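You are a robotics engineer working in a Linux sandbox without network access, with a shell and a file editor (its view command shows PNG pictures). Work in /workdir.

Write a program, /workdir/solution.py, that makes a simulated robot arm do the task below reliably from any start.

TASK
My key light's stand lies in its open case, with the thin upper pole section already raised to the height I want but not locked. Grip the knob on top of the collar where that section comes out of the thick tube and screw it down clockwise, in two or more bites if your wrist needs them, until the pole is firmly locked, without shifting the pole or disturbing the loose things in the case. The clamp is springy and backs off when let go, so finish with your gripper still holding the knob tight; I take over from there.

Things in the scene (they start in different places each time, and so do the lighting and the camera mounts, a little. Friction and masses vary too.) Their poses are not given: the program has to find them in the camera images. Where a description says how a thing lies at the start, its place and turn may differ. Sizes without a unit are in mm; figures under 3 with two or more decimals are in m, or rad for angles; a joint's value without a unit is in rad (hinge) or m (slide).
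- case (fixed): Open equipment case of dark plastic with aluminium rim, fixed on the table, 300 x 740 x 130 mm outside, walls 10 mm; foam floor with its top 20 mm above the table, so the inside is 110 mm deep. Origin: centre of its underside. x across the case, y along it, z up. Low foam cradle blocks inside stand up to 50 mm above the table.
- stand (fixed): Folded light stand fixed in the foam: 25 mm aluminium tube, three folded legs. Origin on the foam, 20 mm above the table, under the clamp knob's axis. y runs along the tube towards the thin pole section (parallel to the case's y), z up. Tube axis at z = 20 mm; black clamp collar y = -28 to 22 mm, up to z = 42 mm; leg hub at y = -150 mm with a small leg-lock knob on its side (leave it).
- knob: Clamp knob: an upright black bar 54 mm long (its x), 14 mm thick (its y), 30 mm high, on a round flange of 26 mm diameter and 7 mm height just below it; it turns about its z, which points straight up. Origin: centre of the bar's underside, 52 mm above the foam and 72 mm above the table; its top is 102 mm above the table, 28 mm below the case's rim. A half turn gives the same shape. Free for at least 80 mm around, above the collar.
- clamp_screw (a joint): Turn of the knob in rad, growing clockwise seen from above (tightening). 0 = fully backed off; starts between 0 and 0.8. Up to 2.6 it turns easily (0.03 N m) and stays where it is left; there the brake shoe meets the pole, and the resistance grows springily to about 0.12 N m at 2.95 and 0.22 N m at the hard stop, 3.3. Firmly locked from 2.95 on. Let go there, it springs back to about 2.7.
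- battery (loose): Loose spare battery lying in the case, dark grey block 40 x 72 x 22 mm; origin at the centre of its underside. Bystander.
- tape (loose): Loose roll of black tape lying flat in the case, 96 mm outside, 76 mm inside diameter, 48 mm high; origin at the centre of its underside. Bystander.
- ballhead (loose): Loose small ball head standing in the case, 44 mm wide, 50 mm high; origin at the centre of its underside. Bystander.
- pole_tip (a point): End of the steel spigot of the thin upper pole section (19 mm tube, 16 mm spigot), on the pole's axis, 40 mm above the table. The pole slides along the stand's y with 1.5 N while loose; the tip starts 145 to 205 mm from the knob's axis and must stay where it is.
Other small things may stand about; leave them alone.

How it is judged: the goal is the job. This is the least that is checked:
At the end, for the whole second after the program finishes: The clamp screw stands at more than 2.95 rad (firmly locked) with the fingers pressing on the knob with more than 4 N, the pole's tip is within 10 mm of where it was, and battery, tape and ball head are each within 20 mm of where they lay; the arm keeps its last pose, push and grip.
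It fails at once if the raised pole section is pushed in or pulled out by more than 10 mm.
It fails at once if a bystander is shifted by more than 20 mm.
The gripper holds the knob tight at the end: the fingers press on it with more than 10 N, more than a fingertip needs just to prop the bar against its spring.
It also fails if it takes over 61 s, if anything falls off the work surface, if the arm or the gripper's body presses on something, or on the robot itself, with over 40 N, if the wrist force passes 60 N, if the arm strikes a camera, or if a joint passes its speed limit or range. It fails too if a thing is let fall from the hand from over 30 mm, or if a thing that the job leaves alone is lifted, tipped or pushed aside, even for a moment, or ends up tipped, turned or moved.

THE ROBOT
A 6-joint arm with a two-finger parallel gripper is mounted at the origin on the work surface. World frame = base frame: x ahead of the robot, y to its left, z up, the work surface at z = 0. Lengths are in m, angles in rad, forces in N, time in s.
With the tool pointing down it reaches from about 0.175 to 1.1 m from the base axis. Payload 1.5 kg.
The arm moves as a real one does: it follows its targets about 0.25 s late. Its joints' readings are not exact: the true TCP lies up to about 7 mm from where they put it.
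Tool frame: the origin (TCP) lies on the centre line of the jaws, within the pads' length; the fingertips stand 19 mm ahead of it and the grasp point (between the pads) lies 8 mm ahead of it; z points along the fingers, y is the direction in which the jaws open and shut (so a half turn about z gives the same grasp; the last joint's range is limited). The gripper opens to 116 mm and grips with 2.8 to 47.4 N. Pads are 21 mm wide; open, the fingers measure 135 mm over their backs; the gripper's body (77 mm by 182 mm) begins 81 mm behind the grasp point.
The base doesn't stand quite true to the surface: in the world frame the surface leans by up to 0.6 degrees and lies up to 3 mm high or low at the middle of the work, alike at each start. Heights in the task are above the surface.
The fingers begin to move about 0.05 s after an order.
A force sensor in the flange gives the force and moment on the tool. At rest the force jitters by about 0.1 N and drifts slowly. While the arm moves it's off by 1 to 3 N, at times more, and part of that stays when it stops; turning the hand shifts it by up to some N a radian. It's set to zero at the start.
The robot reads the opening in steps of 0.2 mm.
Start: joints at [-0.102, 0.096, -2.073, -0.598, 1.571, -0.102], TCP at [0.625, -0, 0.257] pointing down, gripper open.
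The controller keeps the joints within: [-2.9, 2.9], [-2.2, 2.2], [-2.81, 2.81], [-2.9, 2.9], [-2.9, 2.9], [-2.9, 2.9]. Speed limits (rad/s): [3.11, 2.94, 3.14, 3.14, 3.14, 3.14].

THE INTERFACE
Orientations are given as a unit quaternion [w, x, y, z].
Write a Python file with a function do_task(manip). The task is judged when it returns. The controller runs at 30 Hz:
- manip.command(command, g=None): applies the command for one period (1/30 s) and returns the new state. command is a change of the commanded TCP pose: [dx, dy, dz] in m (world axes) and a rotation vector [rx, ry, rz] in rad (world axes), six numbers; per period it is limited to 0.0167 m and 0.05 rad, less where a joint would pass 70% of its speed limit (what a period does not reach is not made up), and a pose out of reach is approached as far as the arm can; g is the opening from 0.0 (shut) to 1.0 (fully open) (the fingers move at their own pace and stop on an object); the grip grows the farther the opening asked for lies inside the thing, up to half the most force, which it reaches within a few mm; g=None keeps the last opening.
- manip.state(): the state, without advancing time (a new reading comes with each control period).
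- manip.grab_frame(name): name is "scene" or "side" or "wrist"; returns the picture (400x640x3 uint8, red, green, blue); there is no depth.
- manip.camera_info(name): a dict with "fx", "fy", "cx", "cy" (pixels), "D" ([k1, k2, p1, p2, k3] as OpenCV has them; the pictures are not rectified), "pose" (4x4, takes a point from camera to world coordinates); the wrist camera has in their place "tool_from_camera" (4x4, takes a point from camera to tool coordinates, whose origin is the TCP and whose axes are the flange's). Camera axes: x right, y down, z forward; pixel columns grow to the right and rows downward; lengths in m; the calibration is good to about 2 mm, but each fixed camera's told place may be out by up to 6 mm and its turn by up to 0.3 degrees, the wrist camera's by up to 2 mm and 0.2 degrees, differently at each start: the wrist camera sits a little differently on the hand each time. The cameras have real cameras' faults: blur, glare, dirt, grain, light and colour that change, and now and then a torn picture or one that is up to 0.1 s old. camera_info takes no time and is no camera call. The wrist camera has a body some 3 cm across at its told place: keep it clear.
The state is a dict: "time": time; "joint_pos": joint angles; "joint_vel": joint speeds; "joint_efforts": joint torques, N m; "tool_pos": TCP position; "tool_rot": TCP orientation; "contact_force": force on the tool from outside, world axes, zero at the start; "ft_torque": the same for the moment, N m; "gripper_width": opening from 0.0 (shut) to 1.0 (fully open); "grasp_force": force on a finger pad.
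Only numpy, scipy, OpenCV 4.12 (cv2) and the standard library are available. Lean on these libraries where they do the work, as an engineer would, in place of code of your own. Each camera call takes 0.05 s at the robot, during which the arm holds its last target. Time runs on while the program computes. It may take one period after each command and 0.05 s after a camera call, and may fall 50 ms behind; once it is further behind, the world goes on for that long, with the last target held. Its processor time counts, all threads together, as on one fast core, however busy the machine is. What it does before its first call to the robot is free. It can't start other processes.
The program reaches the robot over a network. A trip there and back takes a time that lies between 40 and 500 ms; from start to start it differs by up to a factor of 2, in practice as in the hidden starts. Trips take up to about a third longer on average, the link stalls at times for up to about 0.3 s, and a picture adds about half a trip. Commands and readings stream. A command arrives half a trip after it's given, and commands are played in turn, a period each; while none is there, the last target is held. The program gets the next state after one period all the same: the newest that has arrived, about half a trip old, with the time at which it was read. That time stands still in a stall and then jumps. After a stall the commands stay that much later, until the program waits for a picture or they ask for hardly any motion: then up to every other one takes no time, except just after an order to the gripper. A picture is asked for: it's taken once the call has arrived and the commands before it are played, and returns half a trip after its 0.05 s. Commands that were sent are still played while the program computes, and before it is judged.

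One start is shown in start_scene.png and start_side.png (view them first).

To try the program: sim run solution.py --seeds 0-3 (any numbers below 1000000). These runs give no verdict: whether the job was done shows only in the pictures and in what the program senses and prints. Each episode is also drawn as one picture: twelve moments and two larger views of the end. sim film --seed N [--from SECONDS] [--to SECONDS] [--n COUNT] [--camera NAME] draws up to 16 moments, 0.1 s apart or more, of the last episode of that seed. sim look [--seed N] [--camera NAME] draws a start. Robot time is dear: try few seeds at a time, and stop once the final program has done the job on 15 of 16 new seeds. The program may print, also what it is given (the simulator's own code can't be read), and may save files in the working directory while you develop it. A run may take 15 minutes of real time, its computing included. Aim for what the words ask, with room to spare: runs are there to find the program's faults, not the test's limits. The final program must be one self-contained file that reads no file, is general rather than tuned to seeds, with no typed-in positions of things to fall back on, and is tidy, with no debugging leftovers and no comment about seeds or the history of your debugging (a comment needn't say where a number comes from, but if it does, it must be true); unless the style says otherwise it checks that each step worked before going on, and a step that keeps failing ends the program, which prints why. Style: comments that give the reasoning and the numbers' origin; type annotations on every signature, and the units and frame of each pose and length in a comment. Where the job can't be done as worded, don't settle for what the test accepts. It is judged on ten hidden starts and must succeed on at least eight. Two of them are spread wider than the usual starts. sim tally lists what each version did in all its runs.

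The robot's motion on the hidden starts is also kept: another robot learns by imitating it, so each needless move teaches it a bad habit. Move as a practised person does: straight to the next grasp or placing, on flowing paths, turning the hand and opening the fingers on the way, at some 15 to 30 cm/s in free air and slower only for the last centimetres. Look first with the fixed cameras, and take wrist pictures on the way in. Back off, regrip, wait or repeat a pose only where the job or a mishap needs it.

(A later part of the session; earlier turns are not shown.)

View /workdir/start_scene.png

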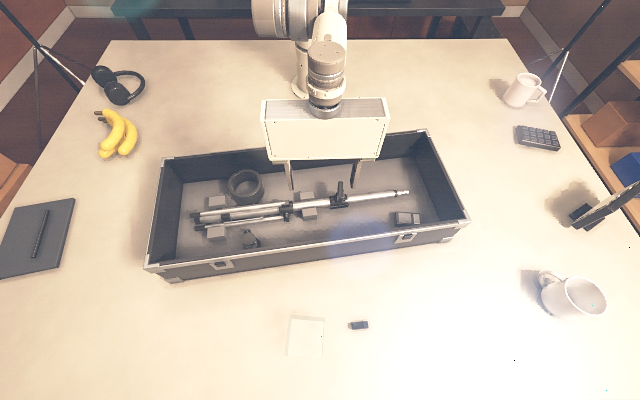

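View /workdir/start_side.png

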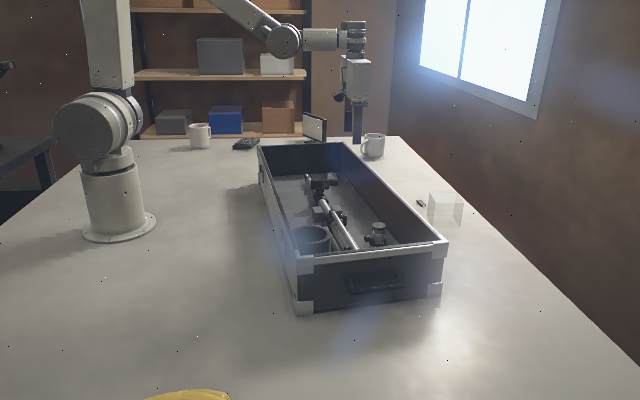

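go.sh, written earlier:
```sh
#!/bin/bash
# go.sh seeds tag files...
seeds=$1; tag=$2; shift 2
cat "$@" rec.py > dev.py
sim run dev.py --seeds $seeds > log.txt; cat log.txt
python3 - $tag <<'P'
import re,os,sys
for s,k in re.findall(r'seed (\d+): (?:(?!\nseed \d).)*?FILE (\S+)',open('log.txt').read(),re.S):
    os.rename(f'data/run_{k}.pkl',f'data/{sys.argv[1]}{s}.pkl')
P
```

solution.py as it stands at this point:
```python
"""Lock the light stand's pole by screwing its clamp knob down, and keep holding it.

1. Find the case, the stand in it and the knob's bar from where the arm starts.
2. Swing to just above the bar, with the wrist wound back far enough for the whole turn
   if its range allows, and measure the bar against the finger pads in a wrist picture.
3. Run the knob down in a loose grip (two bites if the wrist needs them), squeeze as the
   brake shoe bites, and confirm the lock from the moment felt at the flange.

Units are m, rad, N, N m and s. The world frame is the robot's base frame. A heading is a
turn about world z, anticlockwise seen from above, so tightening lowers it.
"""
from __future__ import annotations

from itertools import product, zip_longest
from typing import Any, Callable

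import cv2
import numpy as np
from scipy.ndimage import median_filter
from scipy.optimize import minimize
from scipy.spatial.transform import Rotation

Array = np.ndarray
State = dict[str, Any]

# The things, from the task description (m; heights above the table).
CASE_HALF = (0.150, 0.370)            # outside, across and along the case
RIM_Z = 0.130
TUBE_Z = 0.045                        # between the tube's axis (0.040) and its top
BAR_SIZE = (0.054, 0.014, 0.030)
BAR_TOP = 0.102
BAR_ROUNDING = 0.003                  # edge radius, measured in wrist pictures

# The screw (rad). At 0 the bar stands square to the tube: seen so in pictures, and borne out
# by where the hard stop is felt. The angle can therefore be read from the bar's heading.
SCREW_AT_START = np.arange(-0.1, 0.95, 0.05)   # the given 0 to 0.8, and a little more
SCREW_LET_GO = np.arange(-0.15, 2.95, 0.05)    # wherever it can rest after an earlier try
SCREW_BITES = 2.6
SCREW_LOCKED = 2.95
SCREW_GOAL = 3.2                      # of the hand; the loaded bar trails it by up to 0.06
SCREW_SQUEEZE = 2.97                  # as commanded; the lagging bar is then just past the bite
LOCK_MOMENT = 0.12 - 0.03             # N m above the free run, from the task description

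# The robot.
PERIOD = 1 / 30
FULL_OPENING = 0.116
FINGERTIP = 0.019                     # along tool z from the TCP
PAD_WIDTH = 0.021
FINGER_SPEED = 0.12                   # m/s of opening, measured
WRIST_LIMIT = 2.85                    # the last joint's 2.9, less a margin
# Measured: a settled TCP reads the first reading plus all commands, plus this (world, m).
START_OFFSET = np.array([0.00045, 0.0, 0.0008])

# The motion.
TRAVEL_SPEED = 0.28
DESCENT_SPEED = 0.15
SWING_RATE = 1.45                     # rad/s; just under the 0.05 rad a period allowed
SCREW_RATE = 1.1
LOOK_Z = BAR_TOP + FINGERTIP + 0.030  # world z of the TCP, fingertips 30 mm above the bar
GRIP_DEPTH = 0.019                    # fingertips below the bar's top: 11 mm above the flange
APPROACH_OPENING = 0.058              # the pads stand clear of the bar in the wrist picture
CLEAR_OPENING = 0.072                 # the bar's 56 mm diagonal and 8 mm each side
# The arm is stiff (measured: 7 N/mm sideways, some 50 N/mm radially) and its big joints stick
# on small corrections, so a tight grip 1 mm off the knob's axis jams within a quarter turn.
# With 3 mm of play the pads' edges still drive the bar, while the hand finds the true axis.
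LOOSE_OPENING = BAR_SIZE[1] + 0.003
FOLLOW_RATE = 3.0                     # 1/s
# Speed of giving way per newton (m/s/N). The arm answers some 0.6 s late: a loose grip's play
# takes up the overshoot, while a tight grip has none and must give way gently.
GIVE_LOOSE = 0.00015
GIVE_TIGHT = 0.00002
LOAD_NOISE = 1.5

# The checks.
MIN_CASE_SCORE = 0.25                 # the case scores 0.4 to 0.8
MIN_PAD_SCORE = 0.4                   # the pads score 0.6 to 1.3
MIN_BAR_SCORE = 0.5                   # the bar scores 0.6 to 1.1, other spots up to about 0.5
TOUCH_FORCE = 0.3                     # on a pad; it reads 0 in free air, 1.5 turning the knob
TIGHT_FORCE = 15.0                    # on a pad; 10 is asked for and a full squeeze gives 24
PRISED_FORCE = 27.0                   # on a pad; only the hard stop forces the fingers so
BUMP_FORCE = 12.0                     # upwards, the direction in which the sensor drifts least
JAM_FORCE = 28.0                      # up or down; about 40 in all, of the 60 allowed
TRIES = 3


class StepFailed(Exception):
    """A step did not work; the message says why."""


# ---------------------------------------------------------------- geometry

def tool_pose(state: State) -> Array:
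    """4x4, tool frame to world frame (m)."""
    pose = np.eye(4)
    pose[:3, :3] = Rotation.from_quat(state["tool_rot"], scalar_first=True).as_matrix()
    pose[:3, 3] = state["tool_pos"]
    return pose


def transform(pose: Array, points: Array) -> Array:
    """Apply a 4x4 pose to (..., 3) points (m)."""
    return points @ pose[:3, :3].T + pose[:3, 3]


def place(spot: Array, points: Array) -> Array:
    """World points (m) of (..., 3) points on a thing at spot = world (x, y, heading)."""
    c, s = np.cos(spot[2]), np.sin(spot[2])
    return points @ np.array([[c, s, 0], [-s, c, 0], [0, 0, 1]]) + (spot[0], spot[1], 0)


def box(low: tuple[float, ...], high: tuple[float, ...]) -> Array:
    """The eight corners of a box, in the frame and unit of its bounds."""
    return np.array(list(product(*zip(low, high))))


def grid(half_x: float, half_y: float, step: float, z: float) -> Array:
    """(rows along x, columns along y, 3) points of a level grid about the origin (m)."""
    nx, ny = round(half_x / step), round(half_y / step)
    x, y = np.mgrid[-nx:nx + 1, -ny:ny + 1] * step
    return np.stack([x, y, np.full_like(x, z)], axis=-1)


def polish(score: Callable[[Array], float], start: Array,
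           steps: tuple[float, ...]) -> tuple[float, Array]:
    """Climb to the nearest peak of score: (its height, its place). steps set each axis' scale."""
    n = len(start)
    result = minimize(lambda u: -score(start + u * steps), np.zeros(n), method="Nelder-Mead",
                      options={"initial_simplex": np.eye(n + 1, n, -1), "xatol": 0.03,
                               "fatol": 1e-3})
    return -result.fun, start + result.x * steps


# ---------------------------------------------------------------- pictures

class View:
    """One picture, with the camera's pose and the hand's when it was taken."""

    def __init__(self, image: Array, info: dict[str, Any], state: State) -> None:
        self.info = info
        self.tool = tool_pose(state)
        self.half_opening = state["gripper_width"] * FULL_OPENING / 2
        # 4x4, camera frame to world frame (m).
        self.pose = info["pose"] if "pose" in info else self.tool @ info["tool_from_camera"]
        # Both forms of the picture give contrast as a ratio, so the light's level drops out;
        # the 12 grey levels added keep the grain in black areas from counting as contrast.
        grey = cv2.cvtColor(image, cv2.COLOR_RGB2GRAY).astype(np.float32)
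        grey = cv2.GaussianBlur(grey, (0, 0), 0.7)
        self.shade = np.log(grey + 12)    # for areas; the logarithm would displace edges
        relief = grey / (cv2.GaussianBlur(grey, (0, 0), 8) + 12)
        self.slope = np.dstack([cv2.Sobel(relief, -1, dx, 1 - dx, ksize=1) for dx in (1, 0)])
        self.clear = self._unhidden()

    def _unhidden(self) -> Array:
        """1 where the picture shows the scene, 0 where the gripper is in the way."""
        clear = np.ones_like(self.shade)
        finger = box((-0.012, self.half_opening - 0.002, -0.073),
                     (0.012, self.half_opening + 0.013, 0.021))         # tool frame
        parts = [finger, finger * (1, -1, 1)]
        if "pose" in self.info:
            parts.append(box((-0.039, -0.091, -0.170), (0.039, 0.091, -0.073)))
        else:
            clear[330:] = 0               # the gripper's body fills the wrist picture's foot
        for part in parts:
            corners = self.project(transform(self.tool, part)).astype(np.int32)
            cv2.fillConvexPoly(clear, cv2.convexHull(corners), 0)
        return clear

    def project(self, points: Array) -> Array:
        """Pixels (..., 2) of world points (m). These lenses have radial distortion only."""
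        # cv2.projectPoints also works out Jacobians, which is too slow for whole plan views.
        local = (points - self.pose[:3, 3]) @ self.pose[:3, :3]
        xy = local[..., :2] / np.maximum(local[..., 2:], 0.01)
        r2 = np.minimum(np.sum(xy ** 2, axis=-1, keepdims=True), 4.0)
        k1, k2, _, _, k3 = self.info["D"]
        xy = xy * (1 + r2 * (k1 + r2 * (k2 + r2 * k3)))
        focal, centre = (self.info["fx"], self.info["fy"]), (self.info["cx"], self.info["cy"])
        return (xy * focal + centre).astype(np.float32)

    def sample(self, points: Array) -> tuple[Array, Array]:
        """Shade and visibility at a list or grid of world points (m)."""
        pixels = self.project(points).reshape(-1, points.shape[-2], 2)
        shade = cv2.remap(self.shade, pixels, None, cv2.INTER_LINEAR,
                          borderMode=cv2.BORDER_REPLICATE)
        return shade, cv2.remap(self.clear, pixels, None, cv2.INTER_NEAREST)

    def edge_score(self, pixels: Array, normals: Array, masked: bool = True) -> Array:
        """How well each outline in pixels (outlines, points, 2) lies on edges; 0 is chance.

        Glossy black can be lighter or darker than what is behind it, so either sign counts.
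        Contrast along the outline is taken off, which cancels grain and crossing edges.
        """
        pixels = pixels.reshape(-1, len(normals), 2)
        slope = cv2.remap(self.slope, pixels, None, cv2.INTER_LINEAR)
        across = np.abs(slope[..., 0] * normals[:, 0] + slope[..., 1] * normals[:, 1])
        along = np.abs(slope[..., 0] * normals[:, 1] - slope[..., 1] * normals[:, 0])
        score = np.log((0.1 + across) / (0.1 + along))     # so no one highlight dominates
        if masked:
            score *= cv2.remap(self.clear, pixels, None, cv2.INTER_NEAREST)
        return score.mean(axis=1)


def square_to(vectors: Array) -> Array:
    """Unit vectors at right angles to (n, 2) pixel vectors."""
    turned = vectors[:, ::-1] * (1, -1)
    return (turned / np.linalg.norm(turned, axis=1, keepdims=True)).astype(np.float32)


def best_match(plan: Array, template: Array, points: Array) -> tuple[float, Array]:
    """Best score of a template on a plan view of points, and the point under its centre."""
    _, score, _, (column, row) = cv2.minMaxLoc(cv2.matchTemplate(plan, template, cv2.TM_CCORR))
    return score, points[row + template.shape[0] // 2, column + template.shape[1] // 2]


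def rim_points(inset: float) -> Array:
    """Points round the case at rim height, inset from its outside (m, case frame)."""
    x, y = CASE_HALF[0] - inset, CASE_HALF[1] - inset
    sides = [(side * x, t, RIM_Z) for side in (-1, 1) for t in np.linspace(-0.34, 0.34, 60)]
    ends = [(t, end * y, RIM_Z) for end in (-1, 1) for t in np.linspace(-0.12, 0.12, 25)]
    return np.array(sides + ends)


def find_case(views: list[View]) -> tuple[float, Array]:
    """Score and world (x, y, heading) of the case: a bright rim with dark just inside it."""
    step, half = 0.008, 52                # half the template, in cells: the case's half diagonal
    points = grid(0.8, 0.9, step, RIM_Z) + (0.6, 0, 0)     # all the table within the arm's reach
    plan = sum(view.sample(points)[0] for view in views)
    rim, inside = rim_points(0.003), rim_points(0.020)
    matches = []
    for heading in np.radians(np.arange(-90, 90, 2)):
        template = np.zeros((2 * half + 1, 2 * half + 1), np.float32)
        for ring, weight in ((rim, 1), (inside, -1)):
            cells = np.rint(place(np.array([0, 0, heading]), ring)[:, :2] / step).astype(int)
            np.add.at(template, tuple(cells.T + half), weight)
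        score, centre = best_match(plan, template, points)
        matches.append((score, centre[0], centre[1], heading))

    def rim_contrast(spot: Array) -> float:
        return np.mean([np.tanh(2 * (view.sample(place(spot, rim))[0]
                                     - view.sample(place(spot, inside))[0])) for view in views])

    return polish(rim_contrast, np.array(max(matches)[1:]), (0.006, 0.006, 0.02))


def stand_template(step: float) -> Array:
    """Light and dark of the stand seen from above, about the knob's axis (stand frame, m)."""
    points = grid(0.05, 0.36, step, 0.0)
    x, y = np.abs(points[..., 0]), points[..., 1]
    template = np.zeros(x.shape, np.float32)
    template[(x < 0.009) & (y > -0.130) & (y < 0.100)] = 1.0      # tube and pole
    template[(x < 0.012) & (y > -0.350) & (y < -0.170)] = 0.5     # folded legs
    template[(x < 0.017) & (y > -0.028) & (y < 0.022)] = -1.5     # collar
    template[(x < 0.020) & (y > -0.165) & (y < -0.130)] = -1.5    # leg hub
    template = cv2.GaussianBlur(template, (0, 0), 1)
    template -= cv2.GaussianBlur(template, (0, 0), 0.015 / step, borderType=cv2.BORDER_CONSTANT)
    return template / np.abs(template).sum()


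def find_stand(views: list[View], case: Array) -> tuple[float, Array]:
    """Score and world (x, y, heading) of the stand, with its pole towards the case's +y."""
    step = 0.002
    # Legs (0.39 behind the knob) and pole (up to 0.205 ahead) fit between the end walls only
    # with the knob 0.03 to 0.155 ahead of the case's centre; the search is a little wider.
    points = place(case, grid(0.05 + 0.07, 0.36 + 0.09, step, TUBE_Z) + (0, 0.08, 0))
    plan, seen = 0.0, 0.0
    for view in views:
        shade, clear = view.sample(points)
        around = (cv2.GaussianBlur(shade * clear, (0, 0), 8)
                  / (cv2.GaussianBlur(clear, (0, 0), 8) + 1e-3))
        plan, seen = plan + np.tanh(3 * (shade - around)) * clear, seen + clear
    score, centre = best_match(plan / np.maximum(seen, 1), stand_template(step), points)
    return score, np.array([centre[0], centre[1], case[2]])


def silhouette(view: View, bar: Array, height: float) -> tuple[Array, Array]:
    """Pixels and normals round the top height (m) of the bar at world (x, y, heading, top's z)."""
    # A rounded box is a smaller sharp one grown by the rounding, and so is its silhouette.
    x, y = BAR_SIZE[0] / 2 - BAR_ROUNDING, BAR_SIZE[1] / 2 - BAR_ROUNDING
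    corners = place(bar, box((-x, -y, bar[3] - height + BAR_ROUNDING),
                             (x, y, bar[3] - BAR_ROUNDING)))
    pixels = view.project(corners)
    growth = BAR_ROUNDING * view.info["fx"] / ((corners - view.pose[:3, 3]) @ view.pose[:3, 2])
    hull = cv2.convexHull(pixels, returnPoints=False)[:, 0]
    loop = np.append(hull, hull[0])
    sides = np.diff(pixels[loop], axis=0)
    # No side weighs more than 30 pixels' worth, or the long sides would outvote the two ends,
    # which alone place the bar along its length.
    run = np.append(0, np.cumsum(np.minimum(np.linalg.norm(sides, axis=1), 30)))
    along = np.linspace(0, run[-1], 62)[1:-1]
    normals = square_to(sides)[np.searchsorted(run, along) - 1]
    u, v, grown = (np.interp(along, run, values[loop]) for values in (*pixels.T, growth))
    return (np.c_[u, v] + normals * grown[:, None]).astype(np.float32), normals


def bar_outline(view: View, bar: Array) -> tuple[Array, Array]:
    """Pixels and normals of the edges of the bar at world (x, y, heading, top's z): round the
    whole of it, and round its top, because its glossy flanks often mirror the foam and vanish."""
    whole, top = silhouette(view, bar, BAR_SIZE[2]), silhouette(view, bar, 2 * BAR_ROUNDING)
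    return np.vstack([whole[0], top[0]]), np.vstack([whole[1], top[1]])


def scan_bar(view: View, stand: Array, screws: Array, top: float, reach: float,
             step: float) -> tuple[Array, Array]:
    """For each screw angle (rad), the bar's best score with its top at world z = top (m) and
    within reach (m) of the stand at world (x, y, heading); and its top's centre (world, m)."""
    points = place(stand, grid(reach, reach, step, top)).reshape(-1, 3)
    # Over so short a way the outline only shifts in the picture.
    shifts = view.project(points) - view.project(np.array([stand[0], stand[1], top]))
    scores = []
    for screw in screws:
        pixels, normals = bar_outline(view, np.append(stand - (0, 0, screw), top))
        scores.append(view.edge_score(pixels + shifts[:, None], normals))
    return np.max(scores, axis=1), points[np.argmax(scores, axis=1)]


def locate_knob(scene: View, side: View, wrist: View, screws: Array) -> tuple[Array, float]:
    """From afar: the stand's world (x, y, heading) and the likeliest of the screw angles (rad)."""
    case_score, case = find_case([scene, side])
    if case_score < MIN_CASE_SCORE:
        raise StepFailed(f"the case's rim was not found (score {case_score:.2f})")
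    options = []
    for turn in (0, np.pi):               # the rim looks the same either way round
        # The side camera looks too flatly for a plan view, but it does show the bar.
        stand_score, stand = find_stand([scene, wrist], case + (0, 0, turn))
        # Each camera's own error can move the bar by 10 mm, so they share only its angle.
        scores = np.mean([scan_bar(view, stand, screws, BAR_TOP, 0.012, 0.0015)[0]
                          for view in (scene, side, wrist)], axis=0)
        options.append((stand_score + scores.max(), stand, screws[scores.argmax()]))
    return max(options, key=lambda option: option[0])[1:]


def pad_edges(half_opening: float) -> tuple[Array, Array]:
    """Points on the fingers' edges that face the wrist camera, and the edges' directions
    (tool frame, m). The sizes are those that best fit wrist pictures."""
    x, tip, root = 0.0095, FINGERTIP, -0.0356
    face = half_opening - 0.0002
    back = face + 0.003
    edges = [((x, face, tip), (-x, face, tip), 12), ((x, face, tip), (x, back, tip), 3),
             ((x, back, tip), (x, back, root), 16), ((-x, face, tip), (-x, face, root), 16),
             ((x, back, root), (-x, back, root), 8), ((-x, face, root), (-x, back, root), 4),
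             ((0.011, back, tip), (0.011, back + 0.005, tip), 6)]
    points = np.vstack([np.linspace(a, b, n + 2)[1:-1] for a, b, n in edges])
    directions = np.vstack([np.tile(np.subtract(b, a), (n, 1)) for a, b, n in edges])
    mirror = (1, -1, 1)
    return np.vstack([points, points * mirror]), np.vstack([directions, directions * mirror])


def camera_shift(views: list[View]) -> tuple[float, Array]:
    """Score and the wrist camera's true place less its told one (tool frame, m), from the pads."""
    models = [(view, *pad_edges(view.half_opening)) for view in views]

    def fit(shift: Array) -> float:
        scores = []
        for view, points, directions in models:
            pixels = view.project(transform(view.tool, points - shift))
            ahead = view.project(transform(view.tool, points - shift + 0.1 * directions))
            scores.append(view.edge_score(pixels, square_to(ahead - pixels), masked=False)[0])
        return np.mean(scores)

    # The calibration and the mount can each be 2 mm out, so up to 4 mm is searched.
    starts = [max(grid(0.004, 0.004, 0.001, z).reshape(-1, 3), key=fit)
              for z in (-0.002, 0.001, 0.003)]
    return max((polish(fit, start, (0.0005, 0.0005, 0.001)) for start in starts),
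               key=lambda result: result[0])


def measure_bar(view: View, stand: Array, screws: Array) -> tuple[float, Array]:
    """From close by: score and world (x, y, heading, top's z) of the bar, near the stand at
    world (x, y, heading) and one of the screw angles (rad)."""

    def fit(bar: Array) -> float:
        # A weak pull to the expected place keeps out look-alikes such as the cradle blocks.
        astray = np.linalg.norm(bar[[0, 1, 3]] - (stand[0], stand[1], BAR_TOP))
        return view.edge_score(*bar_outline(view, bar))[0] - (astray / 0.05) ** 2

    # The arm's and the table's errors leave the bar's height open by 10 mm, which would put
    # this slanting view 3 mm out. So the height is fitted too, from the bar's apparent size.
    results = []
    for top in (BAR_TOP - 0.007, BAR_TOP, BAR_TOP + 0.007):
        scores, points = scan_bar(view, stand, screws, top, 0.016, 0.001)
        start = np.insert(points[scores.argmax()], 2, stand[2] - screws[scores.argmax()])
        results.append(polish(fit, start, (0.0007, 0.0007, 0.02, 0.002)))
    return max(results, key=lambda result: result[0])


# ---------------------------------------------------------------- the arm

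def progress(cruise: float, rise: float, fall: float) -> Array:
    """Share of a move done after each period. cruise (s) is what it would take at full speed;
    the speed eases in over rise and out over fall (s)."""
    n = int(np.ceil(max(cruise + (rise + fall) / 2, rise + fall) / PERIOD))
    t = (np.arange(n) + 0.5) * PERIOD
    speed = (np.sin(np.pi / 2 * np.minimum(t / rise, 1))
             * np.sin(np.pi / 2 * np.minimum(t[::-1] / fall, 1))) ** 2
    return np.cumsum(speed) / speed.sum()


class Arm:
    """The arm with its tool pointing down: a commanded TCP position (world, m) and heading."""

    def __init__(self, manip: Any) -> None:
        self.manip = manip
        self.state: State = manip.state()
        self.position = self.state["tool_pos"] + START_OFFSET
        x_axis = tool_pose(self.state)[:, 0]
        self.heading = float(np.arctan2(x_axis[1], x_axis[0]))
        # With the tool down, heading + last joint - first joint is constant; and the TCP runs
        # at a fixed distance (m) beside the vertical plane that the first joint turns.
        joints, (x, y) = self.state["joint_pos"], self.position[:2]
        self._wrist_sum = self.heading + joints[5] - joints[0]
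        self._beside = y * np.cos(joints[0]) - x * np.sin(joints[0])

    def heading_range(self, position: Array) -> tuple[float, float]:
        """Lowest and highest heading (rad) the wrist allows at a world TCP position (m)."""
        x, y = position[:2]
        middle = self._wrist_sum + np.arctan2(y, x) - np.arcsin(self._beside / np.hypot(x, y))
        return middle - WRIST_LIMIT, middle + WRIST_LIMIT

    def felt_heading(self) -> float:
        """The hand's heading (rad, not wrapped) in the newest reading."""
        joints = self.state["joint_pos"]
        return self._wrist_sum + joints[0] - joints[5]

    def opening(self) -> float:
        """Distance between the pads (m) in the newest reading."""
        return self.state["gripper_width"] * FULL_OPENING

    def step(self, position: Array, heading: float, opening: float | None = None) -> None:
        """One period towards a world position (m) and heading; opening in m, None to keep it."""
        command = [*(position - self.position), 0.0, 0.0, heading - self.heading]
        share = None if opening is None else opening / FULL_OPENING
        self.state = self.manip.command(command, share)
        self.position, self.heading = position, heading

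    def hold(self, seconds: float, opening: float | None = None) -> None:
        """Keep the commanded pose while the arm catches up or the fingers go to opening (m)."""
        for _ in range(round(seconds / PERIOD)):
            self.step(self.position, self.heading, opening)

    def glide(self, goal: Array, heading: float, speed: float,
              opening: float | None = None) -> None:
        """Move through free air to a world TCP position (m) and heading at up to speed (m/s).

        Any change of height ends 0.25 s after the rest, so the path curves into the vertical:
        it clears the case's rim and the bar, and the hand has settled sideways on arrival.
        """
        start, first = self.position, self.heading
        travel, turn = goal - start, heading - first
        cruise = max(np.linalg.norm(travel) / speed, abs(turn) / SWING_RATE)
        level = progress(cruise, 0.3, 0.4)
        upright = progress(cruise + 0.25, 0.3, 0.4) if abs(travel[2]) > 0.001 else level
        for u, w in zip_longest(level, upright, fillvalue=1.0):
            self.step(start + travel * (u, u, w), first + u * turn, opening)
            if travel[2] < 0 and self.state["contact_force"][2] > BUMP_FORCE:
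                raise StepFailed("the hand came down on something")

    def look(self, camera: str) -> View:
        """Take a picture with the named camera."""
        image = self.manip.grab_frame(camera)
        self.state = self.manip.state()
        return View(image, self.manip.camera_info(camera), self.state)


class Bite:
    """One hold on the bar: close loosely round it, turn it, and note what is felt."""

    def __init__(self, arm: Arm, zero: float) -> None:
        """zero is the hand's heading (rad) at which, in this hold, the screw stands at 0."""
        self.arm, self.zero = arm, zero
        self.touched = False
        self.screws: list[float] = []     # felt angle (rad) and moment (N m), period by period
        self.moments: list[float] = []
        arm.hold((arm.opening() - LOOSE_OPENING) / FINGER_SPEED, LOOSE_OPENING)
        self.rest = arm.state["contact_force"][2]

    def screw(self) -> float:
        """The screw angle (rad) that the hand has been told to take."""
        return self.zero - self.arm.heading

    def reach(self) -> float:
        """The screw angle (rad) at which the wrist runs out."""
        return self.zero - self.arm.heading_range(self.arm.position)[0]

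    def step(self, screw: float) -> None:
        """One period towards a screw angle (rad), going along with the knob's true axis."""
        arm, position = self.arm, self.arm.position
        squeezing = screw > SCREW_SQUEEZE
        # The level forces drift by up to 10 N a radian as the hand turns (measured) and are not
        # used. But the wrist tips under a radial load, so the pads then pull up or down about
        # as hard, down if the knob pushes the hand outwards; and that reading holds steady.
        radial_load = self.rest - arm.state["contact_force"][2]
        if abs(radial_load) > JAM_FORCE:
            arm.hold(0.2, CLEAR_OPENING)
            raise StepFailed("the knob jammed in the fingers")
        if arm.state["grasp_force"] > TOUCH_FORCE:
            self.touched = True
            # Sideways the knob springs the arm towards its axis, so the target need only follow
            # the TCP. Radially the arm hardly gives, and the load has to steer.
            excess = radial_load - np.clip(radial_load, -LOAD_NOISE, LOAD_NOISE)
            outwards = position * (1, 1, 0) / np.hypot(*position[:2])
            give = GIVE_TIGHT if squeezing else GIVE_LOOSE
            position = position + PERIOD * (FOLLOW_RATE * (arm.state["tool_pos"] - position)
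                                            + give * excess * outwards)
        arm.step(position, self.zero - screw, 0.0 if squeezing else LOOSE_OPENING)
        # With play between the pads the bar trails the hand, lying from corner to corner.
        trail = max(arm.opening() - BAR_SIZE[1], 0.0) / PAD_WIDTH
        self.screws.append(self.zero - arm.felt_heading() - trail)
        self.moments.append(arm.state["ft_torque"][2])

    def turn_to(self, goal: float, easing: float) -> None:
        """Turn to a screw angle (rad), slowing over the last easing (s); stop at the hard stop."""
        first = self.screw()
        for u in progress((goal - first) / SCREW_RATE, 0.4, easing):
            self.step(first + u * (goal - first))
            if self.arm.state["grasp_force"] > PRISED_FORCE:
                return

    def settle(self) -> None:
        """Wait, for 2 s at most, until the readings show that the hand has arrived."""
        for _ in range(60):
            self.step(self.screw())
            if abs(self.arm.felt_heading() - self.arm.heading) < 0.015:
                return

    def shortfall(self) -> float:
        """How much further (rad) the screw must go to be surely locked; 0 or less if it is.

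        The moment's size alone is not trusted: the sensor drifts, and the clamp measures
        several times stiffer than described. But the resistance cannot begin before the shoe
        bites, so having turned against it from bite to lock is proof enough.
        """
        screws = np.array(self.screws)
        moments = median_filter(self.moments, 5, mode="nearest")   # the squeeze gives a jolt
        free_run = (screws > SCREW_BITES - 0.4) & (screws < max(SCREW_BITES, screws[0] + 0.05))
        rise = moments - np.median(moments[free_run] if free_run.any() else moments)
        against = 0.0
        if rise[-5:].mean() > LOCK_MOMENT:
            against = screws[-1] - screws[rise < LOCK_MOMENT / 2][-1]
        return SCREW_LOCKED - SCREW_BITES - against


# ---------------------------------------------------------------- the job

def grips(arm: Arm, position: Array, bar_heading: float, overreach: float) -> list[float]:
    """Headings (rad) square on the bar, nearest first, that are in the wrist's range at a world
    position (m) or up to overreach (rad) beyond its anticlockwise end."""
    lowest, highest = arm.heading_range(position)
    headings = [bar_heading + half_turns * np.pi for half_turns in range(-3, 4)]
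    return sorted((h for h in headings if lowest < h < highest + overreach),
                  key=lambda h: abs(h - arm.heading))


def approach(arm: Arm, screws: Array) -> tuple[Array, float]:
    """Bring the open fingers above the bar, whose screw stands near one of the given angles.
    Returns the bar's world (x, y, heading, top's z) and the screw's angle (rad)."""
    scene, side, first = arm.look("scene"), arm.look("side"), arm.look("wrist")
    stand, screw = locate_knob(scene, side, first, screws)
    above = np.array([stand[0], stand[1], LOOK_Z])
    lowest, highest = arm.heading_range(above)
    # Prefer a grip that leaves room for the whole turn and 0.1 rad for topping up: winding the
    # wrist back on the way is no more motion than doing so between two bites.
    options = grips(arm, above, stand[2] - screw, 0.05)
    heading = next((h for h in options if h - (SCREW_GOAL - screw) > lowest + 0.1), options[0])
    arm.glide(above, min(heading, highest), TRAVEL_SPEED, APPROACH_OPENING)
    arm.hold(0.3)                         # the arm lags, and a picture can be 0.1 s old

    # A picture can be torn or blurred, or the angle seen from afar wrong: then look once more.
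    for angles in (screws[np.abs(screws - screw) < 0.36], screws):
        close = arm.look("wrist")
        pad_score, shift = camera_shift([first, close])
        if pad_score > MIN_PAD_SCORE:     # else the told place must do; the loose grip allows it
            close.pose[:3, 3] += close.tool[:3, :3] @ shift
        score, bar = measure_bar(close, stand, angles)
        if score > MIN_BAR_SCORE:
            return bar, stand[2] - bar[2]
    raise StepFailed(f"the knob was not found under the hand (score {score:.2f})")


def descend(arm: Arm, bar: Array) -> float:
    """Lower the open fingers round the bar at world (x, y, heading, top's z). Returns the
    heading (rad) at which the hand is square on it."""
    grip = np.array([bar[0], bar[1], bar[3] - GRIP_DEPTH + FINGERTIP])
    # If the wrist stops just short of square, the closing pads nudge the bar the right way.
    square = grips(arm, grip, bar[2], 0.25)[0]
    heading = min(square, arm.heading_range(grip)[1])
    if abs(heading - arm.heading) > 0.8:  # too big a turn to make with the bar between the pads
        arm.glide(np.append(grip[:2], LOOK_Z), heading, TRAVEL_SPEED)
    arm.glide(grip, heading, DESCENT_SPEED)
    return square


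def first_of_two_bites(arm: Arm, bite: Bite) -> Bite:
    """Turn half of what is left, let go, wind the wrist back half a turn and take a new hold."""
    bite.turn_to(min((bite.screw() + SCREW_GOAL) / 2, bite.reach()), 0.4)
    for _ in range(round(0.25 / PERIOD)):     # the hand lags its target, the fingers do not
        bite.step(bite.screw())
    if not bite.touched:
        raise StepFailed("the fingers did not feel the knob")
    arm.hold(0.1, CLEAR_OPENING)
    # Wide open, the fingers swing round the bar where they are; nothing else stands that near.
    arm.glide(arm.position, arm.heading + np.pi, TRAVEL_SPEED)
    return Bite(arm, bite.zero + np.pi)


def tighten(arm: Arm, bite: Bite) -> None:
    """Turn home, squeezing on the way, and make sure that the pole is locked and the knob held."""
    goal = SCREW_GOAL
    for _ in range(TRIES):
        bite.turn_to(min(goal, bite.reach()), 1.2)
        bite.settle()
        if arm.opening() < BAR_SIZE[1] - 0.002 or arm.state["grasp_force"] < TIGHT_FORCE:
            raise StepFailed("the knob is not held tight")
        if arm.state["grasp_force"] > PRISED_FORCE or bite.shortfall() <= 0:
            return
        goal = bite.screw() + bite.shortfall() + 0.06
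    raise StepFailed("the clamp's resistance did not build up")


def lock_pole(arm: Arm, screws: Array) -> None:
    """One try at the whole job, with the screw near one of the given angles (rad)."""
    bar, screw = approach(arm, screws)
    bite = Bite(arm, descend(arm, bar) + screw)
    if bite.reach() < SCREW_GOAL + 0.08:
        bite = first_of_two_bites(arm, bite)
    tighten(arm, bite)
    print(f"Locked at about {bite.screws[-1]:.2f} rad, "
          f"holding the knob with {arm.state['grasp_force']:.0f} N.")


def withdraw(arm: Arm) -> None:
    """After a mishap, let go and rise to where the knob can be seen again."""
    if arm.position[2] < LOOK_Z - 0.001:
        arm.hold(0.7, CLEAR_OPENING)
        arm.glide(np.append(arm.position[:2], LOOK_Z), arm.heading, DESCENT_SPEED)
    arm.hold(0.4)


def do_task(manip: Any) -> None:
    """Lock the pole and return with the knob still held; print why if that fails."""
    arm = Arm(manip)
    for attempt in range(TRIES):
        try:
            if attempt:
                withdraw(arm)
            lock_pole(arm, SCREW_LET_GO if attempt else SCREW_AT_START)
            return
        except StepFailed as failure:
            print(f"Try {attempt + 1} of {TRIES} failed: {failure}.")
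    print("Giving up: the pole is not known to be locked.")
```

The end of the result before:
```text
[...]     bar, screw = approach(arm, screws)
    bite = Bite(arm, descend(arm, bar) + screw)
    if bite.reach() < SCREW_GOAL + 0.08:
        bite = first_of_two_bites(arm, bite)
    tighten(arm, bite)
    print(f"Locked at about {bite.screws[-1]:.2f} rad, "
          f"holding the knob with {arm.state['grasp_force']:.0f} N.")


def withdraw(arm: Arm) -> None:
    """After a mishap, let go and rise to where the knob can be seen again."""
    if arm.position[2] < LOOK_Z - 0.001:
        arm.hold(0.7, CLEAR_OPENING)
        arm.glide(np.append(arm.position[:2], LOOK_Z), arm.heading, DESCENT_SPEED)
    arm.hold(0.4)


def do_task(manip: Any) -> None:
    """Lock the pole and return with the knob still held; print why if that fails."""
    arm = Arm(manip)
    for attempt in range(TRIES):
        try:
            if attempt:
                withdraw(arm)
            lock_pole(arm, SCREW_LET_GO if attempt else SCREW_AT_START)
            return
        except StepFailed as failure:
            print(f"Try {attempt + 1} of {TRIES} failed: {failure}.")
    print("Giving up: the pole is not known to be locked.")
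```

```bash
cd /workdir; cat > t10.py <<'E'
import solution as S,pickle,numpy as np,sys,cv2
from multiprocessing import Pool
cv2.setNumThreads(1)
def degrade(im,c,rng):
    f=im.astype(np.float32); y,x=np.mgrid[:400,:640]; k=rng.integers(4)
    if k in(0,3): f=cv2.GaussianBlur(f,(0,0),rng.uniform(.8,1.6))
    if k in(1,3):
        p=c+rng.normal(0,25,2); r=np.hypot(x-p[0],y-p[1]); f+=(rng.uniform(20,60)*(np.exp(-(r/50)**2)+.4/(1+np.exp(np.clip((r-35)/2,-30,30)))))[...,None]
    f=f*rng.uniform(.5,1.1)+rng.normal(0,rng.uniform(2,10) if k!=2 else 12,f.shape)
    return f.clip(0,255).astype(np.uint8),k
def one(n):
    rng=np.random.default_rng(abs(hash(n))%1000); F=pickle.load(open(f'data/{n}.pkl','rb'))['frames']; v=[S.View(f[1],f[2],f[3]) for f in F[:4]]
    stand,screw=S.locate_knob(*v[:3],S.SCREW_AT_START); A=S.SCREW_AT_START[abs(S.SCREW_AT_START-screw)<.36]
    def go(w,st):
        ps,sh=S.camera_shift([v[2],w]); w.pose[:3,3]+=w.tool[:3,:3]@sh; return S.measure_bar(w,st,A)
    s0,b0=go(v[3],stand); c=v[3].project(b0[[0,1,3]]); out=[]
    for i in range(12):
        im,k=degrade(F[3][1],c,rng); s,b=go(S.View(im,F[3][2],F[3][3]),stand+np.r_[rng.normal(0,.002,2),0]); out.append((n,k,s,np.linalg.norm(b[:2]-b0[:2])*1e3,(b[3]-b0[3])*1e3,s0))
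    return out
with Pool(4) as p: R=sum(p.map(one,sys.argv[1:]),[])
e=np.array([r[3] for r in R]); s=np.array([r[2] for r in R]); print(len(R),'err pct',np.percentile(e,[50,90,99]).round(2),'score pct',np.percentile(s,[1,10,50]).round(2),'dz',np.percentile([abs(r[4]) for r in R],[50,90,99]).round(1))
for r in R:
    if r[3]>2.5: print(r[0],r[1],'score %.2f err %.1f dz %.1f clean %.2f'%r[2:])
print('low',sorted((round(r[2],2),round(r[3],1)) for r in R)[:25])
E
python3 t10.py c2 c3 c5 c8 b9 h4 d6 d7 e0 e11 e12 e13 f14 f15 f16 f17
```

```text
192 err pct [0.55 1.25 2.62] score pct [0.35 0.44 0.63] dz [1.1 3.  5.9]
c5 3 score 0.47 err 3.5 dz 7.9 clean 0.88
e13 2 score 0.78 err 2.6 dz 5.3 clean 1.00
f16 2 score 0.61 err 2.7 dz 5.6 clean 0.87
low [(np.float64(0.28), np.float64(2.5)), (np.float64(0.34), np.float64(1.2)), (np.float64(0.35), np.float64(0.2)), (np.float64(0.39), np.float64(0.9)), (np.float64(0.39), np.float64(1.3)), (np.float64(0.39), np.float64(1.7)), (np.float64(0.39), np.float64(2.5)), (np.float64(0.4), np.float64(0.8)), (np.float64(0.4), np.float64(1.2)), (np.float64(0.41), np.float64(0.3)), (np.float64(0.41), np.float64(0.8)), (np.float64(0.42), np.float64(0.9)), (np.float64(0.42), np.float64(2.2)), (np.float64(0.43), np.float64(0.2)), (np.float64(0.43), np.float64(0.5)), (np.float64(0.43), np.float64(1.6)), (np.float64(0.44), np.float64(0.1)), (np.float64(0.44), np.float64(0.1)), (np.float64(0.44), np.float64(0.6)), (np.float64(0.44), np.float64(1.5)), (np.float64(0.45), np.float64(0.3)), (np.float64(0.45), np.float64(0.3)), (np.float64(0.45), np.float64(0.5)), (np.float64(0.46), np.float64(0.3)), (np.float64(0.46), np.float64(1.2))]
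```

```bash
cd /workdir; python3 - <<'E'
s=open('solution.py').read()
def rep(a,b):
    global s
    assert s.count(a)==1,(a,s.count(a)); s=s.replace(a,b)
rep("MIN_BAR_SCORE = 0.5                   # the bar scores 0.6 to 1.1, other spots up to about 0.5\n",
"MIN_BAR_SCORE = 0.45                  # the bar scores 0.6 to 1.1, other spots up to about 0.45\nMIN_BAR_SCORE_AGAIN = 0.3             # in glare and grain; by then the stand was seen close by\n")
rep("PRISED_FORCE = 27.0                   # on a pad; only the hard stop forces the fingers so","PRISED_FORCE = 27.0                   # on a pad; forced apart so, they bear over 0.5 N m")
rep("JAM_FORCE = 28.0                      # up or down; about 40 in all, of the 60 allowed","JAM_LOOSE = 17.0                      # up or down; low, as it can rise fast and is read late\nJAM_TIGHT = 28.0                      # up or down; about 40 in all, of the 60 allowed")
rep("abs(radial_load) > JAM_FORCE:","abs(radial_load) > (JAM_TIGHT if squeezing else JAM_LOOSE):")
rep('''def approach(arm: Arm, screws: Array) -> tuple[Array, float]:
    """Bring the open fingers above the bar, whose screw stands near one of the given angles.
    Returns the bar's world (x, y, heading, top's z) and the screw's angle (rad)."""
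''','''def approach(arm: Arm, again: bool) -> tuple[Array, float]:
    """Bring the open fingers above the bar; again says that an earlier try has failed.
    Returns the bar's world (x, y, heading, top's z) and the screw's angle (rad)."""
    screws = SCREW_LET_GO if again else SCREW_AT_START
''')
rep("if score > MIN_BAR_SCORE:","if score > (MIN_BAR_SCORE_AGAIN if again else MIN_BAR_SCORE):")
rep('''def lock_pole(arm: Arm, screws: Array) -> None:
    """One try at the whole job, with the screw near one of the given angles (rad)."""
    bar, screw = approach(arm, screws)
''','''def lock_pole(arm: Arm, again: bool) -> None:
    """One try at the whole job; again says that an earlier try has failed."""
    if again:
        withdraw(arm)
    bar, screw = approach(arm, again)
''')
rep('''            if attempt:
                withdraw(arm)
            lock_pole(arm, SCREW_LET_GO if attempt else SCREW_AT_START)
''','''            lock_pole(arm, again=attempt > 0)
''')
i=s.index("def withdraw"); j=s.index("def do_task"); w=s[i:j]; s=s[:i]+s[j:]; rep("def lock_pole",w+"def lock_pole")
rep('''slowing over the last easing (s); stop at the hard stop."""''','''slowing over the last easing (s); stop if it will not go."""''')
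rep("    # Legs (0.39 behind the knob) and pole (up to 0.205 ahead) fit between the end walls only\n    # with the knob 0.03 to 0.155 ahead of the case's centre; the search is a little wider.",
"    # Legs (0.39 m behind the knob in pictures) and pole (up to 0.205 ahead) fit in the case only\n    # with the knob 0.03 to 0.155 ahead of its centre. Search = template + that range and more.")
rep("# The things, from the task description (m; heights above the table).","# The things (m; heights above the table), from the task description unless marked.")
rep("# The robot.\n","# The robot (s, m, rad), from its description unless marked.\n")
rep("# The motion.\n","# The motion (m, m/s, rad/s).\n")
rep("# The checks.\n","# The checks (forces in N).\n")
rep("LOAD_NOISE = 1.5\n","LOAD_NOISE = 1.5                      # N; the sensor is this far off while the arm moves\n")
rep("SCREW_RATE = 1.1\n","SCREW_RATE = 1.1                      # slow enough for the hand to give way in time\n")
rep("""    bite = Bite(arm, descend(arm, bar) + screw)
    if bite.reach() < SCREW_GOAL + 0.08:""","""    bite = Bite(arm, descend(arm, bar) + screw)
    if bite.reach() < SCREW_GOAL + 0.08:      # as planned on the way in, less a little slack""")
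rep("arm.opening() < BAR_SIZE[1] - 0.002 or","arm.opening() < BAR_SIZE[1] / 2 or")
rep("goal = bite.screw() + bite.shortfall() + 0.06\n","goal = bite.screw() + bite.shortfall() + 0.06   # the bar trails the hand by up to this\n")
rep("(0.012, self.half_opening + 0.013, 0.021))         # tool frame","(0.012, self.half_opening + 0.013, 0.021))   # tool frame, m, 2 mm to spare")
open('solution.py','w').write(s)
E
awk 'length>100' solution.py; cat > ov.py <<E
_mb=measure_bar; _n=[0]
def measure_bar(*a):
    s,b=_mb(*a); _n[0]+=1
    return s,b+((-0.005,0,0,0) if _n[0]==1 else 0)
E
./go.sh 18,19 g solution.py ov.py | grep -v "FILE\|drawn\|printed\|run$"; python3 plot.py g18 g19
```

View /workdir/m.png

```text
seed 18: ran (17.82 s, 1.25 s of it while the program computed)
  peaks (forces smoothed over 0.04 s; joint_speed as a share of its limit): {'wrist_N': 46.39, 'joint_speed': 0.43}
    Try 1 of 3 failed: the knob jammed in the fingers.
    Locked at about 3.14 rad, holding the knob with 25 N.
seed 19: ran (19.59 s, 1.12 s of it while the program computed)
  peaks (forces smoothed over 0.04 s; joint_speed as a share of its limit): {'wrist_N': 47.73, 'joint_speed': 0.46}
    Try 1 of 3 failed: the knob jammed in the fingers.
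    Locked at about 3.13 rad, holding the knob with 25 N.
```

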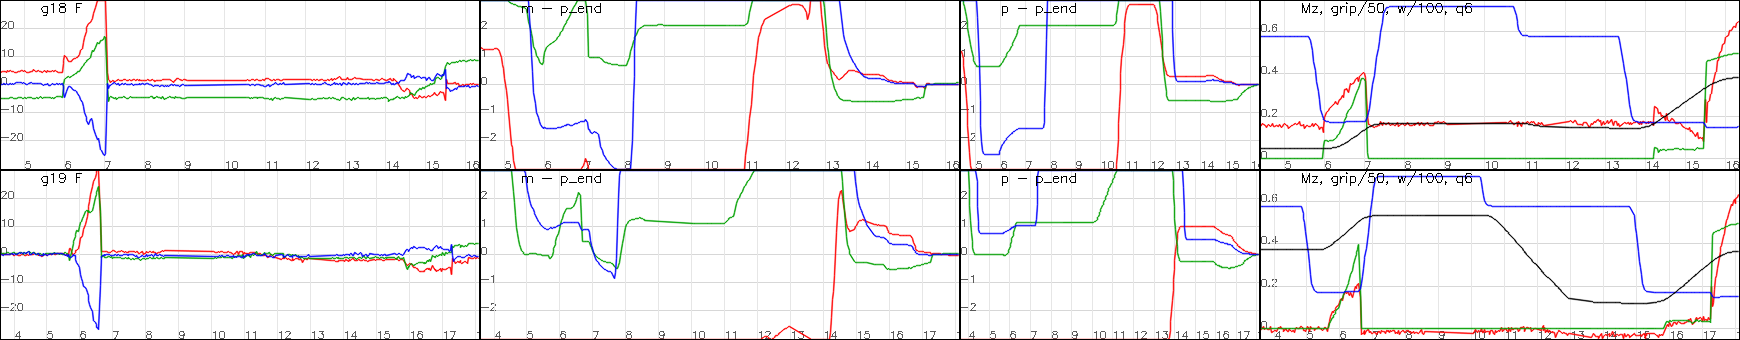

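```bash
cd /workdir; sim run solution.py --seeds 100-107 | grep -v "printed"
```

```text
seed 100: ran (9.41 s, 0.42 s of it while the program computed)
  peaks (forces smoothed over 0.04 s; joint_speed as a share of its limit): {'wrist_N': 8.15, 'joint_speed': 0.35}
    Locked at about 3.11 rad, holding the knob with 25 N.
seed 101: ran (13.99 s, 0.42 s of it while the program computed)
  peaks (forces smoothed over 0.04 s; joint_speed as a share of its limit): {'wrist_N': 13.61, 'joint_speed': 0.46}
    Locked at about 3.16 rad, holding the knob with 25 N.
seed 102: ran (12.69 s, 0.44 s of it while the program computed)
  peaks (forces smoothed over 0.04 s; joint_speed as a share of its limit): {'wrist_N': 8.84, 'joint_speed': 0.43}
    Locked at about 3.20 rad, holding the knob with 26 N.
seed 103: ran (13.9 s, 0.41 s of it while the program computed)
  peaks (forces smoothed over 0.04 s; joint_speed as a share of its limit): {'wrist_N': 6.77, 'joint_speed': 0.46}
    Locked at about 3.14 rad, holding the knob with 25 N.
seed 104: ran (13.74 s, 0.46 s of it while the program computed)
  peaks (forces smoothed over 0.04 s; joint_speed as a share of its limit): {'wrist_N': 7.52, 'joint_speed': 0.46}
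    Locked at about 3.16 rad, holding the knob with 24 N.
seed 105: ran (14.09 s, 0.46 s of it while the program computed)
  peaks (forces smoothed over 0.04 s; joint_speed as a share of its limit): {'wrist_N': 4.55, 'joint_speed': 0.46}
    Locked at about 3.13 rad, holding the knob with 24 N.
seed 106: ran (11.17 s, 0.46 s of it while the program computed)
  peaks (forces smoothed over 0.04 s; joint_speed as a share of its limit): {'wrist_N': 4.92, 'joint_speed': 0.47}
    Locked at about 3.13 rad, holding the knob with 25 N.
seed 107: ran (10.49 s, 0.42 s of it while the program computed)
  peaks (forces smoothed over 0.04 s; joint_speed as a share of its limit): {'wrist_N': 6.82, 'joint_speed': 0.45}
    Locked at about 3.12 rad, holding the knob with 25 N.
seed 100 drawn, picture: /workdir/pics/film_49_100.png
seed 101 drawn, picture: /workdir/pics/film_49_101.png
seed 102 drawn, picture: /workdir/pics/film_49_102.png
seed 103 drawn, picture: /workdir/pics/film_49_103.png
seed 104 drawn, picture: /workdir/pics/film_49_104.png
seed 105 drawn, picture: /workdir/pics/film_49_105.png
seed 106 drawn, picture: /workdir/pics/film_49_106.png
seed 107 drawn, picture: /workdir/pics/film_49_107.png
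8 run
```

```bash
cd /workdir; ./go.sh 102 k solution.py | grep -v "FILE\|drawn\|printed\|run$"; cat > t11.py <<'E'
import pickle,sys,numpy as np
from scipy.ndimage import median_filter
np.set_printoptions(precision=2,suppress=True,linewidth=220,floatmode='fixed')
for n in sys.argv[1:]:
    L=pickle.load(open(f'data/{n}.pkl','rb'))['log']; S=[s for _,_,s in L]; dh=np.array([c[5] for c,_,_ in L]); H=np.cumsum(dh)
    k=next(i for i,l in enumerate(L) if l[1]==0.0); e=next(i for i in range(k,len(L)) if dh[i]==0); goal=3.16 if n[0]=='e' else 3.2
    J=np.array([s['joint_pos'] for s in S]); h=J[:,0]-J[:,5]; w=np.array([s['gripper_width'] for s in S])*116
    s=(H[e]+goal-h-np.maximum(w-14,0)/21); M=median_filter([x['ft_torque'][2] for x in S],5,mode='nearest')
    a=next(i for i in range(e,len(L)) if abs(h[i]-H[e])<.015 or i==len(L)-1); s=s[k-25:a+1]; M=M[k-25:a+1]
    r=M-np.median(M[(s>2.2)&(s<2.6)]); print(n,'topup',(dh[e:]!=0).any(),'end %.2f against %.2f rise %.2f'%(s[-1],s[-1]-s[r<.045][-1],r[-1]))
    if n=='k102': print(np.c_[s,r].T[:,20:55])
E
python3 t11.py k102 e0 e11 e12 e13 f14 f15 f16 f17 g18 g19
```

View /workdir/pics/film_49_101.png

```text
seed 102: ran (11.19 s, 0.53 s of it while the program computed)
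  peaks (forces smoothed over 0.04 s; joint_speed as a share of its limit): {'wrist_N': 9.72, 'joint_speed': 0.43}
    Locked at about 3.13 rad, holding the knob with 25 N.
k102 topup False end 3.13 against 0.43 rise 0.53
[[ 2.05  2.07  2.12  2.16  2.17  2.21  2.23  2.30  2.34  2.37  2.41  2.45  2.47  2.50  2.55  2.58  2.61  2.70  2.76  2.81  2.85  2.87  2.90  2.93  2.95  2.96  2.97  3.01  3.02  3.03  3.05  3.07  3.07  3.07  3.09]
 [ 0.00  0.00  0.00  0.00  0.00  0.00  0.00  0.00 -0.00 -0.00 -0.00 -0.00 -0.00  0.00  0.00  0.00  0.01  0.02  0.05  0.06  0.17  0.17  0.21  0.24  0.27  0.29  0.31  0.36  0.37  0.40  0.42  0.44  0.44  0.46  0.48]]
e0 topup False end 3.10 against 0.42 rise 0.42
e11 topup False end 3.12 against 0.37 rise 0.41
e12 topup False end 3.13 against 0.48 rise 0.40
e13 topup False end 3.14 against 0.54 rise 0.53
f14 topup False end 3.17 against 0.56 rise 0.62
f15 topup False end 3.16 against 0.44 rise 0.57
f16 topup False end 3.19 against 0.53 rise 0.38
f17 topup False end 3.15 against 0.54 rise 0.60
g18 topup False end 3.14 against 0.53 rise 0.53
g19 topup False end 3.13 against 0.53 rise 0.59
```

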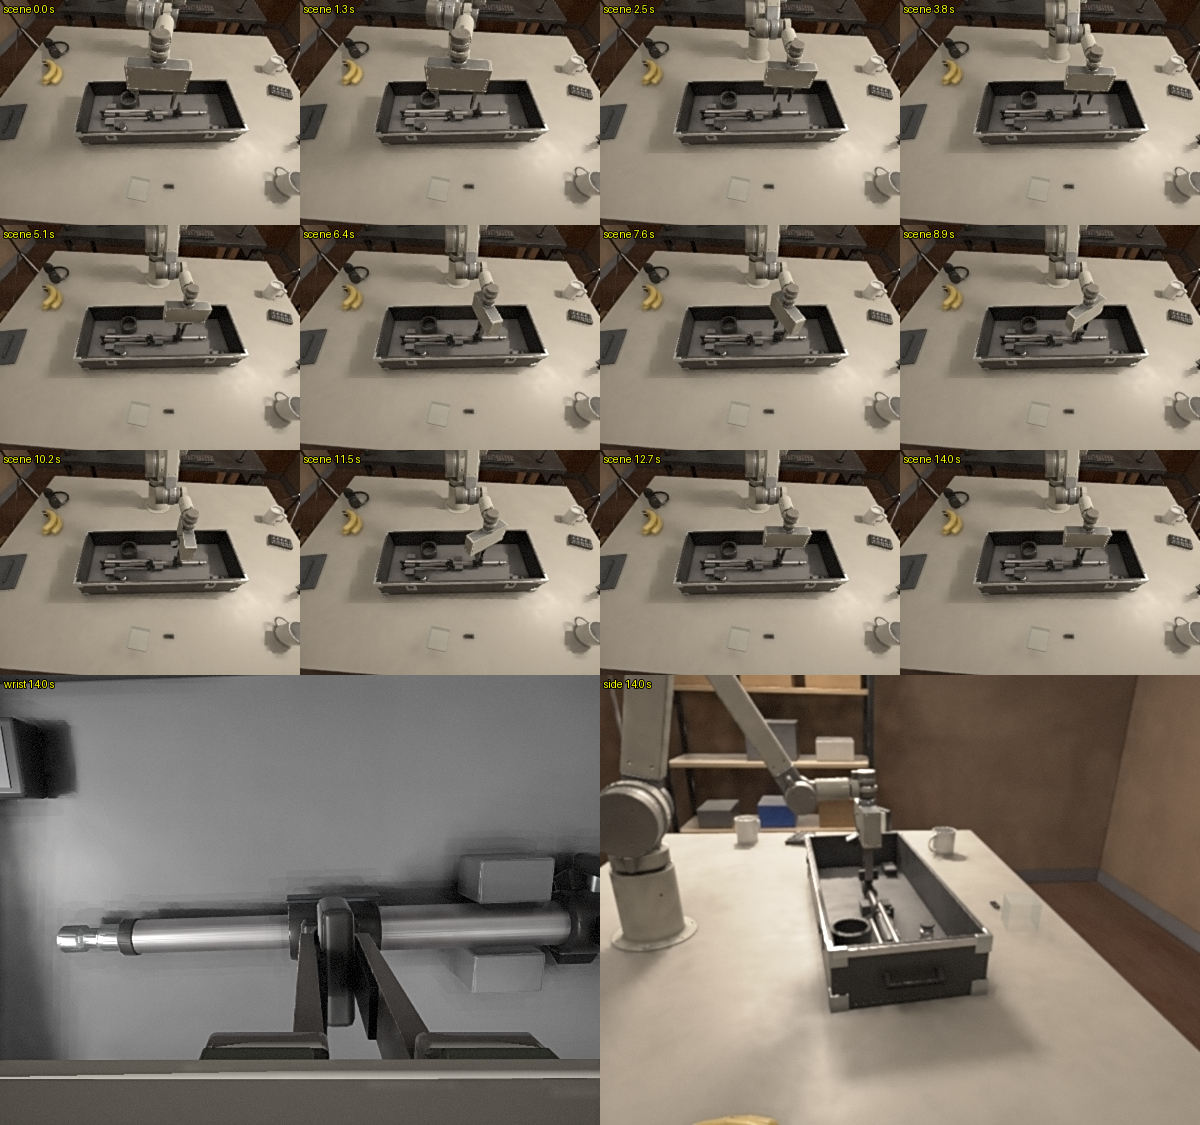

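```bash
cd /workdir; python3 - <<'E'
s=open('solution.py').read()
def rep(a,b):
    global s
    assert s.count(a)==1,(a,s.count(a)); s=s.replace(a,b)
rep('''        against = 0.0
        if rise[-5:].mean() > LOCK_MOMENT:
            against = screws[-1] - screws[rise < LOCK_MOMENT / 2][-1]
        return SCREW_LOCKED - SCREW_BITES - against
''','''        ramp = np.arange(np.flatnonzero(rise < LOCK_MOMENT)[-1] + 1, len(rise))
        # The jolt can hide the bite itself, so the spring's line is traced back to it.
        onset = np.polyfit(rise[ramp], screws[ramp], 1)[1] if len(ramp) > 5 else screws[-1]
        return SCREW_LOCKED - SCREW_BITES - (screws[-1] - onset)
''')
open('solution.py','w').write(s)
t=open('t11.py').read().replace("    if n=='k102': print(np.c_[s,r].T[:,20:55])","    import solution as So; b=So.Bite.__new__(So.Bite); b.screws=list(s); b.moments=list(M); sf=b.shortfall(); b.screws=list(s[s<2.9]); b.moments=list(M[s<2.9]); print('    shortfall %.2f; if stopped at 2.9: %.2f'%(sf,b.shortfall()))")
open('t11.py','w').write(t)
E
python3 t11.py k102 e0 e11 e12 e13 f14 f15 f16 f17 g18 g19; awk 'length>100' solution.py
```

```text
k102 topup False end 3.13 against 0.43 rise 0.53
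    shortfall -0.03; if stopped at 2.9: 0.35
e0 topup False end 3.10 against 0.42 rise 0.42
    shortfall -0.01; if stopped at 2.9: 0.35
e11 topup False end 3.12 against 0.37 rise 0.41
    shortfall -0.03; if stopped at 2.9: 0.35
e12 topup False end 3.13 against 0.48 rise 0.40
    shortfall -0.07; if stopped at 2.9: 0.35
e13 topup False end 3.14 against 0.54 rise 0.53
    shortfall -0.08; if stopped at 2.9: 0.35
f14 topup False end 3.17 against 0.56 rise 0.62
    shortfall -0.14; if stopped at 2.9: 0.35
f15 topup False end 3.16 against 0.44 rise 0.57
    shortfall -0.05; if stopped at 2.9: 0.35
f16 topup False end 3.19 against 0.53 rise 0.38
    shortfall -0.16; if stopped at 2.9: 0.35
f17 topup False end 3.15 against 0.54 rise 0.60
    shortfall -0.08; if stopped at 2.9: 0.35
g18 topup False end 3.14 against 0.53 rise 0.53
    shortfall -0.07; if stopped at 2.9: 0.35
g19 topup False end 3.13 against 0.53 rise 0.59
    shortfall -0.05; if stopped at 2.9: 0.35
```

```bash
cd /workdir; python3 - <<'E'
s=open('solution.py').read()
def rep(a,b):
    global s
    assert s.count(a)==1,(a,s.count(a)); s=s.replace(a,b)
rep("SCREW_GOAL = 3.2                      # of the hand; the loaded bar trails it by up to 0.06","SCREW_GOAL = 3.24                     # of the hand; the loaded bar trails it by up to 0.1")
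rep("goal = bite.screw() + bite.shortfall() + 0.06   # the bar trails the hand by up to this","goal = bite.screw() + bite.shortfall() + 0.06   # extra, as the bar trails the hand")
open('solution.py','w').write(s)
E
sim run solution.py --seeds 200-207 | grep -v "printed\|drawn"
```

```text
seed 200: ran (13.96 s, 0.48 s of it while the program computed)
  peaks (forces smoothed over 0.04 s; joint_speed as a share of its limit): {'wrist_N': 4.32, 'joint_speed': 0.46}
    Locked at about 3.15 rad, holding the knob with 25 N.
seed 201: ran (11.08 s, 0.47 s of it while the program computed)
  peaks (forces smoothed over 0.04 s; joint_speed as a share of its limit): {'wrist_N': 5.55, 'joint_speed': 0.44}
    Locked at about 3.16 rad, holding the knob with 25 N.
seed 202: ran (10.14 s, 0.42 s of it while the program computed)
  peaks (forces smoothed over 0.04 s; joint_speed as a share of its limit): {'wrist_N': 12.06, 'joint_speed': 0.35}
    Locked at about 3.20 rad, holding the knob with 24 N.
seed 203: ran (11.19 s, 0.46 s of it while the program computed)
  peaks (forces smoothed over 0.04 s; joint_speed as a share of its limit): {'wrist_N': 4.28, 'joint_speed': 0.47}
    Locked at about 3.16 rad, holding the knob with 24 N.
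seed 204: ran (10.98 s, 0.44 s of it while the program computed)
  peaks (forces smoothed over 0.04 s; joint_speed as a share of its limit): {'wrist_N': 14.23, 'joint_speed': 0.5}
    Locked at about 3.17 rad, holding the knob with 25 N.
seed 205: ran (18.72 s, 1.1 s of it while the program computed)
  peaks (forces smoothed over 0.04 s; joint_speed as a share of its limit): {'wrist_N': 45.28, 'joint_speed': 0.45}
    Try 1 of 3 failed: the knob jammed in the fingers.
    Locked at about 3.18 rad, holding the knob with 25 N.
seed 206: ran (11.21 s, 0.48 s of it while the program computed)
  peaks (forces smoothed over 0.04 s; joint_speed as a share of its limit): {'wrist_N': 6.02, 'joint_speed': 0.44}
    Locked at about 3.18 rad, holding the knob with 24 N.
seed 207: ran (13.85 s, 0.43 s of it while the program computed)
  peaks (forces smoothed over 0.04 s; joint_speed as a share of its limit): {'wrist_N': 6.31, 'joint_speed': 0.46}
    Locked at about 3.20 rad, holding the knob with 24 N.
8 run
```

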